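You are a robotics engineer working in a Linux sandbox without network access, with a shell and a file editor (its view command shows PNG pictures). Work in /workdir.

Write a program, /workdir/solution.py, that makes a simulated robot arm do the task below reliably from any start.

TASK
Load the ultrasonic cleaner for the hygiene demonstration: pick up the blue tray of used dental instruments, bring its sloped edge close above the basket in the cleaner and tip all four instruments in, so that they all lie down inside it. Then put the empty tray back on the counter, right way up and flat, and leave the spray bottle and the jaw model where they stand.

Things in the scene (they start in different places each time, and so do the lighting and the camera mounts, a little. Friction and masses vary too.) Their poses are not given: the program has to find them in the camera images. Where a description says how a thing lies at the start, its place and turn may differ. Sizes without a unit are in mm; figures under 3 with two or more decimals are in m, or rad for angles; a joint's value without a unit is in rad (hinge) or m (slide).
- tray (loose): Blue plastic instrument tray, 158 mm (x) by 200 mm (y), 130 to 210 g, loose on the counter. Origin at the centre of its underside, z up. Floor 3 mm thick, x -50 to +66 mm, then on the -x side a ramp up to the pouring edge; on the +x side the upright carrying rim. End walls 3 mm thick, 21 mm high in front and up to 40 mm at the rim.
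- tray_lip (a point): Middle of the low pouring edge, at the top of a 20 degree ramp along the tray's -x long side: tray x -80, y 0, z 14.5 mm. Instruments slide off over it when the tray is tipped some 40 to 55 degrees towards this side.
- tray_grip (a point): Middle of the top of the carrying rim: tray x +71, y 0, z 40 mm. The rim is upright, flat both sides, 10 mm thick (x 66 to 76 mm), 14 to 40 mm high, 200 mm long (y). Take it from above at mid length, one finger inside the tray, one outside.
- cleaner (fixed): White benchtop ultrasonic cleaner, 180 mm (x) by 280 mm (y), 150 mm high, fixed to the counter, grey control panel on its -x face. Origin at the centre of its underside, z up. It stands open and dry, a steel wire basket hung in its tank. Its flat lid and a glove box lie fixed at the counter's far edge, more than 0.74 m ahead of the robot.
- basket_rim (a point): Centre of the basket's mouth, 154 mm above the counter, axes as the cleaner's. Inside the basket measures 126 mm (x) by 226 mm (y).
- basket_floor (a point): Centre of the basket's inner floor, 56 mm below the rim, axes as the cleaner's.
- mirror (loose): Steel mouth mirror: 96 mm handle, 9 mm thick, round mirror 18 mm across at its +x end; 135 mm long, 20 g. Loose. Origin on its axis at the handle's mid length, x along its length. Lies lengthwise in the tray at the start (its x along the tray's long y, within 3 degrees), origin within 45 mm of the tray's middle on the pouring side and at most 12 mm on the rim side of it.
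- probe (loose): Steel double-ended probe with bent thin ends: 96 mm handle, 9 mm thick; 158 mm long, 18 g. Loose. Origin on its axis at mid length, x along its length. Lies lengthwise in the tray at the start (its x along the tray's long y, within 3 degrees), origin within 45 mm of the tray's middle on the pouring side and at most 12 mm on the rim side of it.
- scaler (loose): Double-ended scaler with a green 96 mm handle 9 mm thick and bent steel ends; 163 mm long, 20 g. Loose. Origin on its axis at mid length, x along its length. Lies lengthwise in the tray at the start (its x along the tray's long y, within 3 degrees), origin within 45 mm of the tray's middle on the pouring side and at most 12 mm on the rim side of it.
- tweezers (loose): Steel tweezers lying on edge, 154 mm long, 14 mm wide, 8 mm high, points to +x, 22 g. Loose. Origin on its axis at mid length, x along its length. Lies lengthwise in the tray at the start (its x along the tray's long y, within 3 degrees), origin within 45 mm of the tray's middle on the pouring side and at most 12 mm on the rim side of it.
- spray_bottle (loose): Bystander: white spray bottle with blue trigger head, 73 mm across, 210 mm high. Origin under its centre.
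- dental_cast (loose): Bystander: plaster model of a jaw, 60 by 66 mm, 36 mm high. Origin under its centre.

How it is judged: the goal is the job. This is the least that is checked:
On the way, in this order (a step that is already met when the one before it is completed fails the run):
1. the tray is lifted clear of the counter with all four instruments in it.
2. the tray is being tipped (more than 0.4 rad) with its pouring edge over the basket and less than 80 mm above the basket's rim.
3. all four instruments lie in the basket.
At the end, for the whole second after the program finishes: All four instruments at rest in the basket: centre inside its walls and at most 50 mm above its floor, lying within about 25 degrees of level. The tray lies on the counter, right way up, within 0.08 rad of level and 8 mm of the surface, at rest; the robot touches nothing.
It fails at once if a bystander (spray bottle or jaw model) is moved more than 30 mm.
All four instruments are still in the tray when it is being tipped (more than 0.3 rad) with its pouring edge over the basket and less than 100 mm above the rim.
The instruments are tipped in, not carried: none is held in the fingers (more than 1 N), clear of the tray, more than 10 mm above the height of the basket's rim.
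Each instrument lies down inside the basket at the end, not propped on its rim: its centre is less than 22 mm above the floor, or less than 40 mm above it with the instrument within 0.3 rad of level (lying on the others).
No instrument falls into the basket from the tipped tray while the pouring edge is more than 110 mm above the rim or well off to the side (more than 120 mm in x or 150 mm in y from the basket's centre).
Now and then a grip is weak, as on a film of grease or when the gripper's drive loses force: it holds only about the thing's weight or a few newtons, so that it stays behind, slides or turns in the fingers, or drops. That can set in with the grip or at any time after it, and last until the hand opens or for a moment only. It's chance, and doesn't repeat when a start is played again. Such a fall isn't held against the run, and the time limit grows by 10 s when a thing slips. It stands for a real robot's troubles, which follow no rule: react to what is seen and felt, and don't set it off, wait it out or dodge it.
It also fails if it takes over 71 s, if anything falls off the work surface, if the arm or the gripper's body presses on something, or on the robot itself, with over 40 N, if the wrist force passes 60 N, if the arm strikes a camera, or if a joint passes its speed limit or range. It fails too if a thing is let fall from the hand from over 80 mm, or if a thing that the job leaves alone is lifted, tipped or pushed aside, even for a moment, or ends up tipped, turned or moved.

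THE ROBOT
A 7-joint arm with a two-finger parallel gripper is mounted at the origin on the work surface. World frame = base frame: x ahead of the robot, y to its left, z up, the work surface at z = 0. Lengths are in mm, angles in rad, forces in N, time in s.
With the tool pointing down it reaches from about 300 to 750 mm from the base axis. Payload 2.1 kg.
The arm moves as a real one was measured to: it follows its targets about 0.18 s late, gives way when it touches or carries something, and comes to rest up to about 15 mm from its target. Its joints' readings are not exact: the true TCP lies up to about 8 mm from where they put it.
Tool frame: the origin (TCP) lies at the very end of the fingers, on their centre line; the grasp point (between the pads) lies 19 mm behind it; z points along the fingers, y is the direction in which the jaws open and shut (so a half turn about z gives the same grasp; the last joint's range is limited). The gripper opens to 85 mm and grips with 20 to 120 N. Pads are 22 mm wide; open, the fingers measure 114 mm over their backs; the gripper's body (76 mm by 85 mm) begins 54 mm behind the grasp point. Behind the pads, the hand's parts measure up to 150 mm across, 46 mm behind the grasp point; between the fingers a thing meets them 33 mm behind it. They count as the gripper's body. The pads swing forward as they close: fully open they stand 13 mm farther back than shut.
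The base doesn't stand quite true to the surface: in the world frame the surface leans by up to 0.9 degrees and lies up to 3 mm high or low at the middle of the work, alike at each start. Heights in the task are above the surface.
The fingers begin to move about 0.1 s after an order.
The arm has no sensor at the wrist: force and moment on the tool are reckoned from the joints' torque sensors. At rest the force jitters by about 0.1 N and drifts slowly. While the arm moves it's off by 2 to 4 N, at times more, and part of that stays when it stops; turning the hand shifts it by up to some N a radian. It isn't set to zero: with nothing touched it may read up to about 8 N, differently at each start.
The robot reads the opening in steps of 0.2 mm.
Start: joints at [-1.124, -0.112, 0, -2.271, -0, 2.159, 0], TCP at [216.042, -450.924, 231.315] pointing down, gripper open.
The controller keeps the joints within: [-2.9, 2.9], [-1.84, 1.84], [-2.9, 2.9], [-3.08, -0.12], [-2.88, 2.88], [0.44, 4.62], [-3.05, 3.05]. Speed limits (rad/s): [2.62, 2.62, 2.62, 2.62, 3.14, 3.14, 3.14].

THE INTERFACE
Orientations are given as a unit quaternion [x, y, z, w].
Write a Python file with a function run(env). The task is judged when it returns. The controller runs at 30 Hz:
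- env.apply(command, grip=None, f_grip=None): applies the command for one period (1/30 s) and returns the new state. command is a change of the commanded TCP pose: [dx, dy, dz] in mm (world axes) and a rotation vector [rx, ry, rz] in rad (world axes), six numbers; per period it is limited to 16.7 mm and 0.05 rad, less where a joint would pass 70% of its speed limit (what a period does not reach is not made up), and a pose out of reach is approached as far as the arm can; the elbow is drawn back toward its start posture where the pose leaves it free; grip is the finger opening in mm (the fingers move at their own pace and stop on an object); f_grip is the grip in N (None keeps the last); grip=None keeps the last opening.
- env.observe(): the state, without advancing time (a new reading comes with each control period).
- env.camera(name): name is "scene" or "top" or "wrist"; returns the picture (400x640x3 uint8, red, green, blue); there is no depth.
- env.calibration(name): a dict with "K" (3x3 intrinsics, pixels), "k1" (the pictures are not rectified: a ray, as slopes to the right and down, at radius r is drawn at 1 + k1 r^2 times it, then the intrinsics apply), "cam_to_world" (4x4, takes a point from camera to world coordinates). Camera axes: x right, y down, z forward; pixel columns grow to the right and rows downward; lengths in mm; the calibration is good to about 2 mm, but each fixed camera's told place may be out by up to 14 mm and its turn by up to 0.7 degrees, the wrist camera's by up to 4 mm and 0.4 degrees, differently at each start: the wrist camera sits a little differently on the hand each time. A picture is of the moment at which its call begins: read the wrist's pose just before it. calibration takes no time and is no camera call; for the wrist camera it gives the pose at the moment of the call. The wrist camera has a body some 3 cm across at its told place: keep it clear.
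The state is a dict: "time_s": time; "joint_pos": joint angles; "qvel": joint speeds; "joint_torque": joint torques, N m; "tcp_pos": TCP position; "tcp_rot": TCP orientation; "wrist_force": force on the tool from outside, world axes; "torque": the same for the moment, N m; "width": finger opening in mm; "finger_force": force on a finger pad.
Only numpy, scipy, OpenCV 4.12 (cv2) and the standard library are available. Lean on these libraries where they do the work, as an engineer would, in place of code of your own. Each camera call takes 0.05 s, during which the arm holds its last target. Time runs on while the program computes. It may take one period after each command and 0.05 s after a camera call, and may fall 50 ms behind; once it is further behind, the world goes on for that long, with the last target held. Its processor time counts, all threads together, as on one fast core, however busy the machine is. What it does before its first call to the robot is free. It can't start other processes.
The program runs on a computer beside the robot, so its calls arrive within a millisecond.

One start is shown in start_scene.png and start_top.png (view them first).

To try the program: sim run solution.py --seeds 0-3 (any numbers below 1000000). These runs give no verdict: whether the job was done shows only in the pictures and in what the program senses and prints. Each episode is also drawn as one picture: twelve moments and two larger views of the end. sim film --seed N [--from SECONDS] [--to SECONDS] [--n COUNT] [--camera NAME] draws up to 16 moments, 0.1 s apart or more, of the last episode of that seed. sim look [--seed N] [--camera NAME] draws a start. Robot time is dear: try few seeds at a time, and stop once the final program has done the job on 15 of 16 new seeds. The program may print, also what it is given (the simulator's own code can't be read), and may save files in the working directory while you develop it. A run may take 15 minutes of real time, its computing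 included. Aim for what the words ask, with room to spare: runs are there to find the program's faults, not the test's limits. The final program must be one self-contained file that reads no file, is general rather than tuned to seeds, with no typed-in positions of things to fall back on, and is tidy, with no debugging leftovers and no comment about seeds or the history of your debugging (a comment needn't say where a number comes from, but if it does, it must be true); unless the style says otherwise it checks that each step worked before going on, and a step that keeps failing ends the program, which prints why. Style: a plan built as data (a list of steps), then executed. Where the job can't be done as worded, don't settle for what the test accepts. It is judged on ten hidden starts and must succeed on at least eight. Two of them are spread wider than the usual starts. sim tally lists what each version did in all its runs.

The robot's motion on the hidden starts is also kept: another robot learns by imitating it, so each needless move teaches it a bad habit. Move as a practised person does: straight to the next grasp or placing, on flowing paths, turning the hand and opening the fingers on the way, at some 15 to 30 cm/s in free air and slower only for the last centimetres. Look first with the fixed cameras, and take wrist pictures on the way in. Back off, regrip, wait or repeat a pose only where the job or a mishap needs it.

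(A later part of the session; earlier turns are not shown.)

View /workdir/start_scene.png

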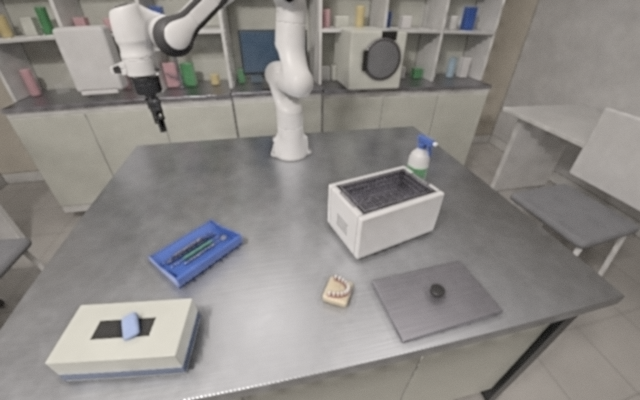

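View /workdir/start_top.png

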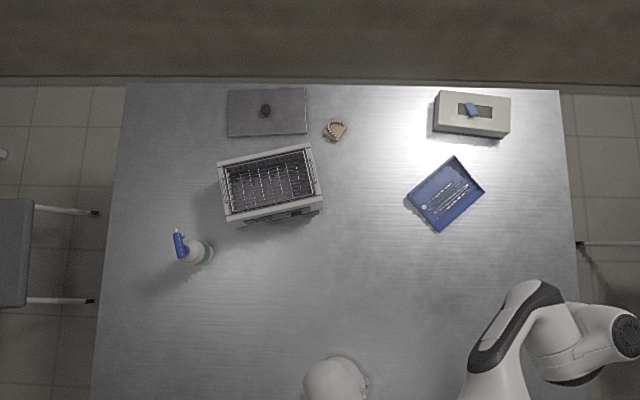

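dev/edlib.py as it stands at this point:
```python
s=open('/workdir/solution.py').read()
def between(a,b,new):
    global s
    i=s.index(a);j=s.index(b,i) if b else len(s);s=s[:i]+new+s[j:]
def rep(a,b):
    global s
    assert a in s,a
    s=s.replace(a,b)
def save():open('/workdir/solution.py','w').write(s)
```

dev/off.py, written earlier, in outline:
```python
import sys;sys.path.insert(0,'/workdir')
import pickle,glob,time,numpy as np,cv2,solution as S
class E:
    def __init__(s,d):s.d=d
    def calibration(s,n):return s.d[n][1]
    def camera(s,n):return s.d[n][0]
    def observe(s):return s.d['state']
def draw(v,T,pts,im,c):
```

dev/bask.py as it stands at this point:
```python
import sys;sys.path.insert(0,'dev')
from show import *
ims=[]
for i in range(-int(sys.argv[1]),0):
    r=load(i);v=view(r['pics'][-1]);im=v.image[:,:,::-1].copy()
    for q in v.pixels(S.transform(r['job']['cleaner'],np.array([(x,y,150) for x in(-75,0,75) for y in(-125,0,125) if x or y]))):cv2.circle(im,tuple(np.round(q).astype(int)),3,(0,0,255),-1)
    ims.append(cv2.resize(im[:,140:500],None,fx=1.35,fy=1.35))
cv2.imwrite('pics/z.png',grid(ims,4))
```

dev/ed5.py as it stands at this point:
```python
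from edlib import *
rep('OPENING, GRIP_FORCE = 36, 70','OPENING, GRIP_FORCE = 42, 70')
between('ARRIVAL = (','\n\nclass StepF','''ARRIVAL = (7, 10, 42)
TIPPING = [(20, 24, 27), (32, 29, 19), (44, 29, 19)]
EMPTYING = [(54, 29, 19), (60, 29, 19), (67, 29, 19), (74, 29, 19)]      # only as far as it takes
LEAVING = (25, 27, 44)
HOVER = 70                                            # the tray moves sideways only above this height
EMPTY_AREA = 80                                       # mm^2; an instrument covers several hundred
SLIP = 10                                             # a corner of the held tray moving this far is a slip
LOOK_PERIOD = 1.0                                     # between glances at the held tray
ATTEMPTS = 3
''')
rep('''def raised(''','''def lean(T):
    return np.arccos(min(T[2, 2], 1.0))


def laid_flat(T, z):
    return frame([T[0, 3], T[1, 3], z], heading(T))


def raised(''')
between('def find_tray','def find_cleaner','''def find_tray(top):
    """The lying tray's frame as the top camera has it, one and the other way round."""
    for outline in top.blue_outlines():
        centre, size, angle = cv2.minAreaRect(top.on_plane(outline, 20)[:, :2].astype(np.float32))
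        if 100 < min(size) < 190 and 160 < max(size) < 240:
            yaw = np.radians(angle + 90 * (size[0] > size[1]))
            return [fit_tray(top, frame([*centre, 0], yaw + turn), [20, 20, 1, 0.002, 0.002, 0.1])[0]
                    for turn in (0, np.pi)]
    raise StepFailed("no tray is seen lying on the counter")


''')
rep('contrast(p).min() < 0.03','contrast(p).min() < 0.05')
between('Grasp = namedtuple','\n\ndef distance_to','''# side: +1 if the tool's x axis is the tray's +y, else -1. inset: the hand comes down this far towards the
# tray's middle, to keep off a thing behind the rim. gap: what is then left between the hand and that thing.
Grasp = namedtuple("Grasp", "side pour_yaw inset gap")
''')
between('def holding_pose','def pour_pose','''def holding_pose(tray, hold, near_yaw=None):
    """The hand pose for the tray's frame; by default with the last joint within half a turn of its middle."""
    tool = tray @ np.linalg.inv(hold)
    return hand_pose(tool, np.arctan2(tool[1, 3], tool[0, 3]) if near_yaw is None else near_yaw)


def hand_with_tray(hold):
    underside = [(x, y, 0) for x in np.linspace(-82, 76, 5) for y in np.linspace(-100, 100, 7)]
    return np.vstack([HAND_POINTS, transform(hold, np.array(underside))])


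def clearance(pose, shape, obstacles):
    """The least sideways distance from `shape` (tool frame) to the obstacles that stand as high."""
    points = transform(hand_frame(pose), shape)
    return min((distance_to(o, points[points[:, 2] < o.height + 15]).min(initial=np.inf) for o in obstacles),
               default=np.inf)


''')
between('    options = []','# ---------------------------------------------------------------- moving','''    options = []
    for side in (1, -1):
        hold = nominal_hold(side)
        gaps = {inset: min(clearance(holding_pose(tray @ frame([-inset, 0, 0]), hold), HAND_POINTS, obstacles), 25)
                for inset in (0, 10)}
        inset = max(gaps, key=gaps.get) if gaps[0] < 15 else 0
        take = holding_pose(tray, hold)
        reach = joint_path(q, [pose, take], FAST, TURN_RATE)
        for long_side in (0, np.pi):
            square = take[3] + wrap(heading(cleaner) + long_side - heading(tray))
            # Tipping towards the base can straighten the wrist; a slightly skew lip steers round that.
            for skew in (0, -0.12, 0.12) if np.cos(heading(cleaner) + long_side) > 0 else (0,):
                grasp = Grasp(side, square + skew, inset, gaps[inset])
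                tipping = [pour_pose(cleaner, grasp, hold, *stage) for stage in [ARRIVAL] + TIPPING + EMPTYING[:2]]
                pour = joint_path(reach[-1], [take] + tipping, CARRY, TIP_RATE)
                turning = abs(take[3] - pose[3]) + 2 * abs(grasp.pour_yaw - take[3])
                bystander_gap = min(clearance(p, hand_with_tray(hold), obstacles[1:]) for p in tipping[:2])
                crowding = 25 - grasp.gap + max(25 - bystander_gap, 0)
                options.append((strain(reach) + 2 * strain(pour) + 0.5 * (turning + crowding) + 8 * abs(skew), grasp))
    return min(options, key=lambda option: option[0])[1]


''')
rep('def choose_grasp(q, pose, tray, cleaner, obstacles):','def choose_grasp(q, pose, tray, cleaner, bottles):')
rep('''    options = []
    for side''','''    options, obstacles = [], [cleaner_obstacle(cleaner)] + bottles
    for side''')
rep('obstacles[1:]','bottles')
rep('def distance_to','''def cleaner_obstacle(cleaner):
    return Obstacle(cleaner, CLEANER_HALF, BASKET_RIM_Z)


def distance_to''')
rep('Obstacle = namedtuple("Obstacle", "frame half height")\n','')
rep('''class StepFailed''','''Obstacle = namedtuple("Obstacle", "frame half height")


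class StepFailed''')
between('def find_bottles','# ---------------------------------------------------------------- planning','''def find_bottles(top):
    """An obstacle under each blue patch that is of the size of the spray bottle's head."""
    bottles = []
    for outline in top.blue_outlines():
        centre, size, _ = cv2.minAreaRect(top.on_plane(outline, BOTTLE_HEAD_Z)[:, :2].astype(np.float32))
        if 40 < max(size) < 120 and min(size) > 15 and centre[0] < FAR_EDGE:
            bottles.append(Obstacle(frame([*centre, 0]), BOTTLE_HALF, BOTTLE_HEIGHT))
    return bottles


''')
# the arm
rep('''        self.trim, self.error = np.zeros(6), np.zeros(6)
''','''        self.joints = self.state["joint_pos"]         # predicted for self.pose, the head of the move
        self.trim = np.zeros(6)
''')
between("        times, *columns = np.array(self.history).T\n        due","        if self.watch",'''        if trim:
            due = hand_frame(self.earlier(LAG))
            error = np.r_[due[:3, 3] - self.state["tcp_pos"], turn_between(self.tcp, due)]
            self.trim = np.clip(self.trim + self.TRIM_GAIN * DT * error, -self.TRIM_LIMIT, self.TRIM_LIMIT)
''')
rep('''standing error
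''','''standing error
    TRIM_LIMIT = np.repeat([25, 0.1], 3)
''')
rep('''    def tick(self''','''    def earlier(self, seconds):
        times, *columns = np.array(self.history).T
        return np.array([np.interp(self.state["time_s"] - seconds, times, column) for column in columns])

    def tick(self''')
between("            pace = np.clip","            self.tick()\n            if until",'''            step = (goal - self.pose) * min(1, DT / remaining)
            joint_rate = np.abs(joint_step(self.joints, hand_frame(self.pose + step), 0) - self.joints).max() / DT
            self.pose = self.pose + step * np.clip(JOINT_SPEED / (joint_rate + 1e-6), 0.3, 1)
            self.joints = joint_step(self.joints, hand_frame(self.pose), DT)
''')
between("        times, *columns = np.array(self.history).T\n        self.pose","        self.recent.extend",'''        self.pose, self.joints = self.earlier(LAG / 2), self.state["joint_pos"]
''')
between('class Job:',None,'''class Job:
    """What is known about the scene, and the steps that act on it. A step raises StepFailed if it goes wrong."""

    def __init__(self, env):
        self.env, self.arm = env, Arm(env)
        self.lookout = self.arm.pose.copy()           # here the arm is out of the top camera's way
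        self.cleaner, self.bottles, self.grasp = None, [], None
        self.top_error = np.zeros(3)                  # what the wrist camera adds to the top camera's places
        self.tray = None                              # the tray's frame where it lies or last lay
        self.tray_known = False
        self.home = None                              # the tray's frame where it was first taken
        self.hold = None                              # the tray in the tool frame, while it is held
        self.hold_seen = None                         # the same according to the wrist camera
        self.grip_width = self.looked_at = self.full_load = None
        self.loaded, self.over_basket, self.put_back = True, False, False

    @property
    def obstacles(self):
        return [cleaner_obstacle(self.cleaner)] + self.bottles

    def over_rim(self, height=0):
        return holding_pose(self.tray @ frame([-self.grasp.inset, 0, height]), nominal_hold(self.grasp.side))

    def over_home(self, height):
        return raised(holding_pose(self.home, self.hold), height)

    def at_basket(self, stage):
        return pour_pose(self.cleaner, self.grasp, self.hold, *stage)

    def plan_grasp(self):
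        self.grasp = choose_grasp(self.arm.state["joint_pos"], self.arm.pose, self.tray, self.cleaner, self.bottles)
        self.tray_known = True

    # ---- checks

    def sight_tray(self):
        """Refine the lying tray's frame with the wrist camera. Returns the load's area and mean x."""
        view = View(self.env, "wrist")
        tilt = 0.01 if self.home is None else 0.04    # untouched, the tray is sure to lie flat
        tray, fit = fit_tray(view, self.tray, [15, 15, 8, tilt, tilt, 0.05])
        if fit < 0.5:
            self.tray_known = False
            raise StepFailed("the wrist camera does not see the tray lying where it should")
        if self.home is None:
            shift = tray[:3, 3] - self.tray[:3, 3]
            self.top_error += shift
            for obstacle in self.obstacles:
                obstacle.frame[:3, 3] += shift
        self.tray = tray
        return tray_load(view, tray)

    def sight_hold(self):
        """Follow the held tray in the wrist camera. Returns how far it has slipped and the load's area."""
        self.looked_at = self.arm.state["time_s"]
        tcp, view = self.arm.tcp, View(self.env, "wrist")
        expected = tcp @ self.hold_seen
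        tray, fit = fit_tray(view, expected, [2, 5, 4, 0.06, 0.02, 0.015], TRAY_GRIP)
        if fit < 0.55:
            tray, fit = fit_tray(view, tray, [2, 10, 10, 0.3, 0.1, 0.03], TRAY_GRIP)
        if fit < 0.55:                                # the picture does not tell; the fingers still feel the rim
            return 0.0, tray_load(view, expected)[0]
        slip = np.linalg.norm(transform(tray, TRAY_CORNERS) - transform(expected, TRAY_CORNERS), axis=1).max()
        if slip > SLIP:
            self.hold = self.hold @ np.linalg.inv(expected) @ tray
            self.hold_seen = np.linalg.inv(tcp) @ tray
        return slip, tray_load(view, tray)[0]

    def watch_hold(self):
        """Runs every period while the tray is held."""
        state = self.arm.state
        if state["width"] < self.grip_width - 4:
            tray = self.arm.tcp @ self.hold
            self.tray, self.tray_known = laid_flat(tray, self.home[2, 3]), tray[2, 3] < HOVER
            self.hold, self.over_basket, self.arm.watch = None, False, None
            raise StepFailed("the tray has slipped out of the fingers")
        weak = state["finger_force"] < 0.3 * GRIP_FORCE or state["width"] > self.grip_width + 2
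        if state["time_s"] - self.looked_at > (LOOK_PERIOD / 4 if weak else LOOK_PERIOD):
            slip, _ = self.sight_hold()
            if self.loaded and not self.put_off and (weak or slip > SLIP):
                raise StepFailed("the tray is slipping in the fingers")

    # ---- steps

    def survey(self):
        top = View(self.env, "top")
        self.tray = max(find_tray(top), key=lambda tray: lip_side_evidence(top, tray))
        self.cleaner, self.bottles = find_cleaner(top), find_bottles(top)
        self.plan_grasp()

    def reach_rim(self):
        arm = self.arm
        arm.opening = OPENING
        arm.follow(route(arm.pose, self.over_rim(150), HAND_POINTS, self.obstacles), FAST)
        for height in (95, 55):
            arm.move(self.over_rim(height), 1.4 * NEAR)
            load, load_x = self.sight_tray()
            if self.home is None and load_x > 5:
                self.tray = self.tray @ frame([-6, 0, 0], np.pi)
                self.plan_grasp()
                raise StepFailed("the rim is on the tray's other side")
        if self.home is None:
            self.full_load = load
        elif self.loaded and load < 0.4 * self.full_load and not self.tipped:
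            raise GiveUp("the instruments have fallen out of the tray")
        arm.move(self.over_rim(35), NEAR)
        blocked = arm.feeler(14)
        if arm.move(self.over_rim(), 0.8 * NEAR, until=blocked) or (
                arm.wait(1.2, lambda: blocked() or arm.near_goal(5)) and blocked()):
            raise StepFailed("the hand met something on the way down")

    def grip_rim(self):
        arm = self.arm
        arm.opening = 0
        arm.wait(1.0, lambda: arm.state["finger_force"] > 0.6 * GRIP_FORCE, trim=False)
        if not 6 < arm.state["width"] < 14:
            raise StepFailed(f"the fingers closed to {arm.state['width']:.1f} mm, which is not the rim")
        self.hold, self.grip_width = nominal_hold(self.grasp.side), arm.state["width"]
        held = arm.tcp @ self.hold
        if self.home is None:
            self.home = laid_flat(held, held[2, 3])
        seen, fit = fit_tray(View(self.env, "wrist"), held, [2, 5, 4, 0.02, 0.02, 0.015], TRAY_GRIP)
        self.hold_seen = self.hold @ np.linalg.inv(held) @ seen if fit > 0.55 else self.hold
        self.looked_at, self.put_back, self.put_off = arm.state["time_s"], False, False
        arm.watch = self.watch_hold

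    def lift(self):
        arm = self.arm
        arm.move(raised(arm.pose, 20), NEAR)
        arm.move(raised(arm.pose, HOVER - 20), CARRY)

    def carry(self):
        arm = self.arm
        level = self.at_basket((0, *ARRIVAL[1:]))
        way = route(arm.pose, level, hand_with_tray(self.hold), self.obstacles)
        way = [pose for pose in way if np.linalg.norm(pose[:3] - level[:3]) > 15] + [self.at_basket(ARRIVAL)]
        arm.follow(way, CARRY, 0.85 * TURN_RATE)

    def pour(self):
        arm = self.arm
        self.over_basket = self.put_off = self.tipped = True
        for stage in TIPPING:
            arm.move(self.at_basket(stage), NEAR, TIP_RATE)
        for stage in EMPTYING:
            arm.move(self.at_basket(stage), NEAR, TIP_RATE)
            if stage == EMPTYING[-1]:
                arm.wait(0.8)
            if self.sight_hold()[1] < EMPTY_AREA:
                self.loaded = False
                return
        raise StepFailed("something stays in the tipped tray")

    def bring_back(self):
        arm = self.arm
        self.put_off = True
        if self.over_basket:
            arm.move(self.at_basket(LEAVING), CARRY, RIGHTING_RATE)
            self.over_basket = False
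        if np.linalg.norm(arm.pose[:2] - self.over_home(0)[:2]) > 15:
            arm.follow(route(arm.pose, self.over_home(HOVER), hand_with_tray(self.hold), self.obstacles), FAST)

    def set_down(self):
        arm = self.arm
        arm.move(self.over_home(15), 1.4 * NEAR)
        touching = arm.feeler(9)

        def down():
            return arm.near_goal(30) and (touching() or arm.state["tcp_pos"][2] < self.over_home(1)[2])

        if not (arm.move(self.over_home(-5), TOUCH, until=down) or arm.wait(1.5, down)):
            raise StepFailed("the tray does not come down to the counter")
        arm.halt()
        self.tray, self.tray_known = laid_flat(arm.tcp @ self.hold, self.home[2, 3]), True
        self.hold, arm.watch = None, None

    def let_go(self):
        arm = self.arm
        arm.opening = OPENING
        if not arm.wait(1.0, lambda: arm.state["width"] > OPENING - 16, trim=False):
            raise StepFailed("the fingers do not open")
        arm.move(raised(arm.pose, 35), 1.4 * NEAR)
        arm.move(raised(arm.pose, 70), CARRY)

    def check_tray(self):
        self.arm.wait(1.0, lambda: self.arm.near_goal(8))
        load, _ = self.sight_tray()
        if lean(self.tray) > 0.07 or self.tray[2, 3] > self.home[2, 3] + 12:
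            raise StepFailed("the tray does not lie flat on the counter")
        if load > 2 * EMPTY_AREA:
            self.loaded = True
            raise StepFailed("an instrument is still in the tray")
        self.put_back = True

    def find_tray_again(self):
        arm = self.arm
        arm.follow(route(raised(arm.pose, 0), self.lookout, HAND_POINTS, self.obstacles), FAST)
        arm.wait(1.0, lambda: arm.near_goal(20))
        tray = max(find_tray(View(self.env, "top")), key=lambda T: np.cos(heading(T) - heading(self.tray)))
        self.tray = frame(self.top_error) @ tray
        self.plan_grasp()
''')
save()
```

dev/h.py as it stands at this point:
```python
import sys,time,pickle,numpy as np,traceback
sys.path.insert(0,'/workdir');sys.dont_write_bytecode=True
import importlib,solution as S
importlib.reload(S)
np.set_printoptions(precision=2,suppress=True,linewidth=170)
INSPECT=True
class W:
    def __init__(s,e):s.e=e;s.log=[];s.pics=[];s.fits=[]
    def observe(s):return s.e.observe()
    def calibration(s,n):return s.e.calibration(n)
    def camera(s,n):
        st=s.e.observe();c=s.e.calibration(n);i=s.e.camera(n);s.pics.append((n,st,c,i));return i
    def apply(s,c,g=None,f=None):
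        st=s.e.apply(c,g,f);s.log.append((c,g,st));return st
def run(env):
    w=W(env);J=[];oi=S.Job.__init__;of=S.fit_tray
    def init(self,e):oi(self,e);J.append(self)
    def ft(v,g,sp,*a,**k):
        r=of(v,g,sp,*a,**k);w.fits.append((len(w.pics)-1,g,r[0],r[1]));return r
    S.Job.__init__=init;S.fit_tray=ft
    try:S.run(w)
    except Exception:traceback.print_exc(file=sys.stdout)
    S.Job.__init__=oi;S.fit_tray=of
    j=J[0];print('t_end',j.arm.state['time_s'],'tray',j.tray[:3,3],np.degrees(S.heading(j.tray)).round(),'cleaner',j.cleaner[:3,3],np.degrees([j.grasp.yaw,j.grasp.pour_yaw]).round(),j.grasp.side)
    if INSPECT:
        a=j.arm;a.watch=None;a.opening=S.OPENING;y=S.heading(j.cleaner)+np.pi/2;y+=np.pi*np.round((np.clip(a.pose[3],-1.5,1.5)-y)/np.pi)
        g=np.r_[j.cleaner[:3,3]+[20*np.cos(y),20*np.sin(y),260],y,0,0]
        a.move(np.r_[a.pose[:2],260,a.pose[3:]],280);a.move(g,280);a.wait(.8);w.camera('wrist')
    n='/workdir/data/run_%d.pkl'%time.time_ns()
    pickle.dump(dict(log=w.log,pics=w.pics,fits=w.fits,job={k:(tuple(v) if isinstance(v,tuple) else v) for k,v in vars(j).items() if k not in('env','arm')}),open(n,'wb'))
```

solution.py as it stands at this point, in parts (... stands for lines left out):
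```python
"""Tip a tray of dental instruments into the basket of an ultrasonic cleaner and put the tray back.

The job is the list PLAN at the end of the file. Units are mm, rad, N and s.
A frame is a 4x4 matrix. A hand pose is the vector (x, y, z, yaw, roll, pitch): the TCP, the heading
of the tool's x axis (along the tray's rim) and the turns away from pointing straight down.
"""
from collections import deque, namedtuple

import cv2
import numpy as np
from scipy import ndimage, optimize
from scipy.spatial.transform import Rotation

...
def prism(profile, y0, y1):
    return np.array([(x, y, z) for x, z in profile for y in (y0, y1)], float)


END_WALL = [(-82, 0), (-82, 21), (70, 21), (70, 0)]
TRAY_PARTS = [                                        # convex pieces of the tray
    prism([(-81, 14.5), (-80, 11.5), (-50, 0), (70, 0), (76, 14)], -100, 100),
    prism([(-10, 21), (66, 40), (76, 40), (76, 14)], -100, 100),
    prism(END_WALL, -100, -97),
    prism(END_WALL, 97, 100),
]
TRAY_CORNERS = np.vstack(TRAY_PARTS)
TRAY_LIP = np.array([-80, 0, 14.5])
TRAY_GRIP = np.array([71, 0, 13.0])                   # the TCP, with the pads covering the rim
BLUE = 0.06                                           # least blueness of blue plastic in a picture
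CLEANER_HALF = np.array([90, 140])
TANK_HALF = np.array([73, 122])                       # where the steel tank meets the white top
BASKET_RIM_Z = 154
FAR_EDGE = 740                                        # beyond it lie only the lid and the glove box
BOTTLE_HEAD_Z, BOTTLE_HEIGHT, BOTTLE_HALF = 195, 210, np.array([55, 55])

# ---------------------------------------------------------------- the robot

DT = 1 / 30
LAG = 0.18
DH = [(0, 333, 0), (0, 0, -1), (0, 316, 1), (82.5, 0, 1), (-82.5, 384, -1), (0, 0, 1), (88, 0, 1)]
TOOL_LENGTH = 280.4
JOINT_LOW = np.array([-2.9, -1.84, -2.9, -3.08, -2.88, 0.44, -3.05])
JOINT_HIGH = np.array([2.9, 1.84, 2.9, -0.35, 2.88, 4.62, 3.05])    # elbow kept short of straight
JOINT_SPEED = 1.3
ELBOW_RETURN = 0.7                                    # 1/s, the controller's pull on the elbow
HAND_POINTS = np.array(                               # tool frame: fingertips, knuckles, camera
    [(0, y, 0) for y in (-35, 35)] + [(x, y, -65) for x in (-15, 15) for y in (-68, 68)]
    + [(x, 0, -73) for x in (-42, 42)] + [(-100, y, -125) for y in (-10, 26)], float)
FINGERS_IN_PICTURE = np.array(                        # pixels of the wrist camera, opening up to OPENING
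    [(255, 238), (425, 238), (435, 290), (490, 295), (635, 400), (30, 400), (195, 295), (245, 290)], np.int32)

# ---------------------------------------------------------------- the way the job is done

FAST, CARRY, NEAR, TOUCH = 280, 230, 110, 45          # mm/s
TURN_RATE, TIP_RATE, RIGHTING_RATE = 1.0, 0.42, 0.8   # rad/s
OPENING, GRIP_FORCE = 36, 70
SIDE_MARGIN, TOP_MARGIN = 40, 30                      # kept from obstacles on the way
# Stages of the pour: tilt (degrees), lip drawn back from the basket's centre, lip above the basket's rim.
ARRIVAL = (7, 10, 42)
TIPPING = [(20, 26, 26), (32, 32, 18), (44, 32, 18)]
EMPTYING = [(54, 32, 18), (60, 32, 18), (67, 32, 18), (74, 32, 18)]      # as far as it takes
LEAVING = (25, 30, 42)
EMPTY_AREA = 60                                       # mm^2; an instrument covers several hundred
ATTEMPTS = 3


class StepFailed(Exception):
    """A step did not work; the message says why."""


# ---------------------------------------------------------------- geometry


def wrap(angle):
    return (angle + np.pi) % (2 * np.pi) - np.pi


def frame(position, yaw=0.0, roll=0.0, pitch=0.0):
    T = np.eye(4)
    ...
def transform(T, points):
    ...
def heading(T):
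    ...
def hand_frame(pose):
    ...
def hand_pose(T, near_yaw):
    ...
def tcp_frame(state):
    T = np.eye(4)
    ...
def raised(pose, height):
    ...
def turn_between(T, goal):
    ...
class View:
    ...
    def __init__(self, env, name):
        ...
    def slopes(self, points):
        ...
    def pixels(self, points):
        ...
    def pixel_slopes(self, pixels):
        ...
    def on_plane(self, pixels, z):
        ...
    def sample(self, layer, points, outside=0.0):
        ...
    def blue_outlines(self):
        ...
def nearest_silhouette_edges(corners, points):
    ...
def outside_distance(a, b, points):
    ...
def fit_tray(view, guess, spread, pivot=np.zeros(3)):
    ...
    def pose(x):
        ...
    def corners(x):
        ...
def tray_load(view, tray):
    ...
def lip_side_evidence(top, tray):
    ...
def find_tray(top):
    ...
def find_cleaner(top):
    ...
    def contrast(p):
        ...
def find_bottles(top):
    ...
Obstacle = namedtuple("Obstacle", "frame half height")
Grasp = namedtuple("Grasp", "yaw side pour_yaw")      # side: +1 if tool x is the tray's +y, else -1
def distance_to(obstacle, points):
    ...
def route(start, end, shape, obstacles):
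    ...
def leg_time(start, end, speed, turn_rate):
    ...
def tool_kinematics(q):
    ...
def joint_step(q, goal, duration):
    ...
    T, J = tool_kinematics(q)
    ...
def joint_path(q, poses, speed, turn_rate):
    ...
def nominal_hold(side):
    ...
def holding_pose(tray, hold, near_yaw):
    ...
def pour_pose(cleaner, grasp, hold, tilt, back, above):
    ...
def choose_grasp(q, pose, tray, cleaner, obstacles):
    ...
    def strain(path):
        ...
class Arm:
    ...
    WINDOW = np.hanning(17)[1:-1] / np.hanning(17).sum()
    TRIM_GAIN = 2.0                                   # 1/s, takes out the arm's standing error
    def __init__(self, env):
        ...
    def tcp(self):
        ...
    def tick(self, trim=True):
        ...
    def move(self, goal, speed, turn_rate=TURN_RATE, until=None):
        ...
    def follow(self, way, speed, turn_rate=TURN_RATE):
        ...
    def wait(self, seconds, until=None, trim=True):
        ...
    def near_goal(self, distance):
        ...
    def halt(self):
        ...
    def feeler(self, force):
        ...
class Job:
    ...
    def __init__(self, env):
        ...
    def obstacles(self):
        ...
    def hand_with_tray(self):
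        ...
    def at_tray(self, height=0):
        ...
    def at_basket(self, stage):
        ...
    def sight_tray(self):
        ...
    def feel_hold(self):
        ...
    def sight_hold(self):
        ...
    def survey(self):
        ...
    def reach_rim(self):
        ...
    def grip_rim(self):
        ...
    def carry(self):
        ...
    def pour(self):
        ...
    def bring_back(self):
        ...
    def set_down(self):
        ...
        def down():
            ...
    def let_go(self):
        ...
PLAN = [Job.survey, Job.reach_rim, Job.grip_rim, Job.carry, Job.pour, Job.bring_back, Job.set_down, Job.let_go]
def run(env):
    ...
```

```bash
cd /workdir/dev; python3 ed5.py; cat > ed6.py <<'E'
from edlib import *
rep('''the message says why."""
''','''the message says why."""


class GiveUp(Exception):
    """Trying again would not help; the message says why."""
''')
rep('self.loaded, self.over_basket, self.put_back = True, False, False','self.loaded, self.over_basket, self.askew = True, False, False')
rep('self.grip_width = self.looked_at = self.full_load = None','''self.grip_width = self.looked_at = None
        self.least_load = 0                           # less than this in the tray means instruments are lost''')
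between('    def watch_hold','    # ---- steps','''    def watch_hold(self):
        """Runs every period while the tray is held. Returns True if the grip is giving way."""
        state = self.arm.state
        if state["width"] < self.grip_width - 4:
            tray = self.arm.tcp @ self.hold
            self.tray, self.tray_known = laid_flat(tray, self.home[2, 3]), tray[2, 3] < HOVER
            self.hold, self.over_basket, self.arm.watch = None, False, None
            raise StepFailed("the tray has slipped out of the fingers")
        weak = state["finger_force"] < 0.3 * GRIP_FORCE or state["width"] > self.grip_width + 2
        if state["time_s"] - self.looked_at > (LOOK_PERIOD / 3 if weak else LOOK_PERIOD):
            return self.sight_hold()[0] > SLIP or weak
        return False

    def insist_on_hold(self):
        if self.watch_hold():
            raise StepFailed("the tray is slipping in the fingers")

''')
between('    def reach_rim','        arm.move(self.over_rim(35)','''    def find_tray_again(self):
        arm = self.arm
        arm.follow(route(arm.pose, self.lookout, HAND_POINTS, self.obstacles), FAST)
        arm.wait(1.0, lambda: arm.near_goal(20))
        both_ways = find_tray(View(self.env, "top"))  # a falling tray does not spin far
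        self.tray = frame(self.top_error) @ max(both_ways, key=lambda T: np.cos(heading(T) - heading(self.tray)))
        self.plan_grasp()

    def go_to_tray(self):
        arm = self.arm
        arm.opening = OPENING
        height = np.clip(arm.pose[2] - self.over_rim()[2], 105, 150)
        arm.follow(route(arm.pose, self.over_rim(height), HAND_POINTS, self.obstacles), FAST)

    def reach_rim(self):
        arm = self.arm
        if self.home is not None and self.grasp.gap == 0:
            raise GiveUp("the fallen tray lies where the hand has no room")
        for height in (95, 55):
            arm.move(self.over_rim(height), 1.4 * NEAR)
            load, load_x = self.sight_tray()
            if self.home is None and load_x > 5:
                self.tray = self.tray @ frame([-6, 0, 0], np.pi)
                self.plan_grasp()
                raise StepFailed("the rim is on the tray's other side")
        if self.home is None:
            self.least_load = 0.4 * load
        elif load < self.least_load:
            raise GiveUp("instruments have fallen out of the tray")
''')
rep('''        self.looked_at, self.put_back, self.put_off = arm.state["time_s"], False, False
        arm.watch = self.watch_hold
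''','''        self.looked_at, self.askew = arm.state["time_s"], False
        arm.watch = self.insist_on_hold
''')
rep('''        self.over_basket = self.put_off = self.tipped = True
''','''        arm.watch = self.watch_hold                   # once instruments slide it is safest to go on
        self.over_basket, self.least_load = True, 0
''')
rep("        self.put_off = True\n","        arm.watch = self.watch_hold\n")
between('    def let_go',None,'''    def let_go(self):
        arm = self.arm
        arm.opening = OPENING
        if not arm.wait(1.0, lambda: arm.state["width"] > OPENING - 16, trim=False):
            raise StepFailed("the fingers do not open")
        arm.move(raised(arm.pose, 35), 1.4 * NEAR)
        arm.move(raised(arm.pose, max(self.over_rim(105)[2] - arm.pose[2], 0)), CARRY)

    def check_tray(self):
        self.arm.wait(1.0, lambda: self.arm.near_goal(8))
        load, _ = self.sight_tray()
        self.askew = lean(self.tray) > 0.07 or self.tray[2, 3] > self.home[2, 3] + 12
        self.loaded = load > 2 * EMPTY_AREA
        if self.askew or self.loaded:
            raise StepFailed("the tray does not lie flat" if self.askew else "an instrument is still in the tray")

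    def stop(self):
        self.arm.halt()


# ---------------------------------------------------------------- the plan

Step = namedtuple("Step", "name action needed", defaults=[lambda job: True])


def holding(job):
    return job.hold is not None


def to_be_taken(job):
    return job.loaded or job.askew


PUT_DOWN = [
    Step("bring the tray back", Job.bring_back, holding),
    Step("set it down", Job.set_down, holding),
]
PLAN = [
    Step("look over the counter", Job.survey, lambda job: job.grasp is None),
    Step("find the tray again", Job.find_tray_again, lambda job: not job.tray_known),
    Step("go to the tray", Job.go_to_tray),
    Step("reach for its rim", Job.reach_rim, to_be_taken),
    Step("grip the rim", Job.grip_rim, to_be_taken),
    Step("lift the tray", Job.lift, holding),
    Step("carry it to the basket", Job.carry, lambda job: job.loaded),
    Step("tip the instruments in", Job.pour, lambda job: job.loaded),
    *PUT_DOWN,
    Step("let go", Job.let_go, lambda job: job.arm.opening == 0),
    Step("check the tray", Job.check_tray),
]
RECOVERY = [                                          # after a failed step; then PLAN is taken up from the top
    Step("stop", Job.stop),
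    *PUT_DOWN,
    Step("back off", Job.let_go, lambda job: job.grasp is not None),
]


def run(env):
    job, steps, failures = Job(env), deque(PLAN), Counter()
    while steps:
        step = steps.popleft()
        try:
            if step.needed(job):
                step.action(job)
        except (StepFailed, GiveUp) as reason:
            failures[step.name] += 1
            print(f"{job.arm.state['time_s']:.1f} s, '{step.name}' failed: {reason}.")
            if isinstance(reason, GiveUp) or failures[step.name] == ATTEMPTS:
                print("Stopping with the job unfinished.")
                return
            steps = deque(RECOVERY + PLAN)
    print("Done: the tray is empty and back on the counter.")
''')
rep('import deque, namedtuple','import Counter, deque, namedtuple')
save()
E
python3 ed6.py; cd ..
python3 - <<'E'
s=open('/workdir/dev/h.py').read()
s=s.replace("np.degrees([j.grasp.yaw,j.grasp.pour_yaw]).round(),j.grasp.side)","j.grasp)").replace("if k not in('env','arm')","if k not in('env','arm','bottles')").replace("20*np.cos(y),20*np.sin(y),260]","5*np.cos(y),5*np.sin(y),280]").replace("a.wait(.8)","a.wait(.9)")
open('/workdir/dev/h.py','w').write(s)
E
cat > dev/p11.py <<'E'
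import sys;sys.path.insert(0,'dev')
from off import *
for k,d in enumerate(D):
    j=S.Job(E(d));t=time.process_time();j.survey();t=time.process_time()-t
    print(k,'%.2f'%t,j.tray[:2,3].round(),round(np.degrees(S.heading(j.tray))),j.cleaner[:2,3].round(),np.degrees([j.over_rim()[3],j.grasp.pour_yaw]).round(),j.grasp.side,j.grasp.inset,round(j.grasp.gap))
E
python3 dev/p11.py; sim run dev/h.py --seeds 11,19,6,12; python3 dev/bask.py 4
```

View /workdir/pics/z.png

```text
0 0.17 [ 566. -211.] 38 [556. 199.] [-52.  76.] -1 0 25
1 0.16 [514. 160.] 38 [ 488. -192.] [-52. -77.] -1 0 25
2 0.18 [561. 238.] -110 [ 482. -221.] [-20. -88.] 1 0 25
3 0.17 [557. -97.] -28 [533. 204.] [62. 78.] 1 0 25
4 0.19 [ 504. -278.] 52 [558. 215.] [-38.  77.] -1 0 25
5 0.19 [510. 151.] 49 [ 472. -213.] [-41. -97.] -1 0 25
6 0.20 [ 633. -103.] -153 [534. 202.] [-63. -93.] 1 0 25
7 0.14 [418. 316.] -99 [ 498. -173.] [ -9. -98.] 1 0 25
8 0.12 [ 598. -137.] -156 [527. 242.] [-66. -82.] 1 0 25
9 0.10 [486. 137.] -34 [ 548. -162.] [ 56. -82.] 1 0 25
10 0.11 [460. -67.] 69 [495. 215.] [-21.  77.] -1 10 13
11 0.11 [ 547. -153.] 120 [567. 194.] [30. 79.] -1 0 25
12 0.10 [431. 280.] -36 [ 500. -220.] [  54. -100.] 1 0 25
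13 0.12 [527. 147.] 139 [ 489. -157.] [49. 83.] -1 0 25
14 0.12 [475. 140.] 116 [ 528. -188.] [ 26. -79.] -1 0 25
15 0.11 [ 480. -237.] -37 [551. 243.] [53. 77.] 1 0 25
16 0.11 [499.  94.] 74 [ 518. -258.] [-16. -94.] -1 0 25
17 0.11 [ 508. -195.] -130 [546. 202.] [-40. -94.] 1 0 25
18 0.12 [450. 288.] -123 [ 559. -190.] [ -33. -102.] 1 0 25
19 0.12 [447. 338.] 13 [ 510. -169.] [ -77. -109.] -1 0 25
seed 11: ran (18.92 s, 0.12 s of it while the program computed)
  peaks (forces smoothed over 0.04 s; joint_speed as a share of its limit): {'wrist_N': 5.36, 'joint_speed': 0.43}
  printed:
    Done: the tray is empty and back on the counter.
    t_end 14.6583 tray [485.66 -77.55   2.57] 70.0 cleaner [520.3  212.1    1.13] Grasp(side=-1, pour_yaw=np.float64(1.3391248965075206), inset=10, gap=np.float64(12.534055074214422))
seed 19: ran (22.95 s, 0.05 s of it while the program computed)
  peaks (forces smoothed over 0.04 s; joint_speed as a share of its limit): {'wrist_N': 8.83, 'joint_speed': 0.71}
  printed:
    Done: the tray is empty and back on the counter.
    t_end 18.2167 tray [451.64 322.34   1.53] 14.0 cleaner [ 511.07 -187.31   -1.18] Grasp(side=-1, pour_yaw=np.float64(-1.9046777398656758), inset=0, gap=25)
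seed 6: ran (17.95 s, 0.07 s of it while the program computed)
  peaks (forces smoothed over 0.04 s; joint_speed as a share of its limit): {'wrist_N': 6.89, 'joint_speed': 0.42}
  printed:
    Done: the tray is empty and back on the counter.
    t_end 13.8833 tray [ 656.63 -115.58    0.91] -150.0 cleaner [539.85 200.69   3.15] Grasp(side=1, pour_yaw=np.float64(-1.6264574258064162), inset=0, gap=25)
seed 12: ran (26.29 s, 0.06 s of it while the program computed)
  peaks (forces smoothed over 0.04 s; joint_speed as a share of its limit): {'wrist_N': 8.45, 'joint_speed': 0.46}
  printed:
    5.2 s, 'lift the tray' failed: the tray is slipping in the fingers.
    Done: the tray is empty and back on the counter.
    t_end 21.8583 tray [439.08 266.21   2.8 ] -33.0 cleaner [ 503.06 -234.13    2.1 ] Grasp(side=1, pour_yaw=np.float64(-1.7419557209316507), inset=0, gap=25)
seed 6 drawn, picture: /workdir/pics/film_40_6.png
seed 11 drawn, picture: /workdir/pics/film_40_11.png
seed 12 drawn, picture: /workdir/pics/film_40_12.png
seed 19 drawn, picture: /workdir/pics/film_40_19.png
4 run
```

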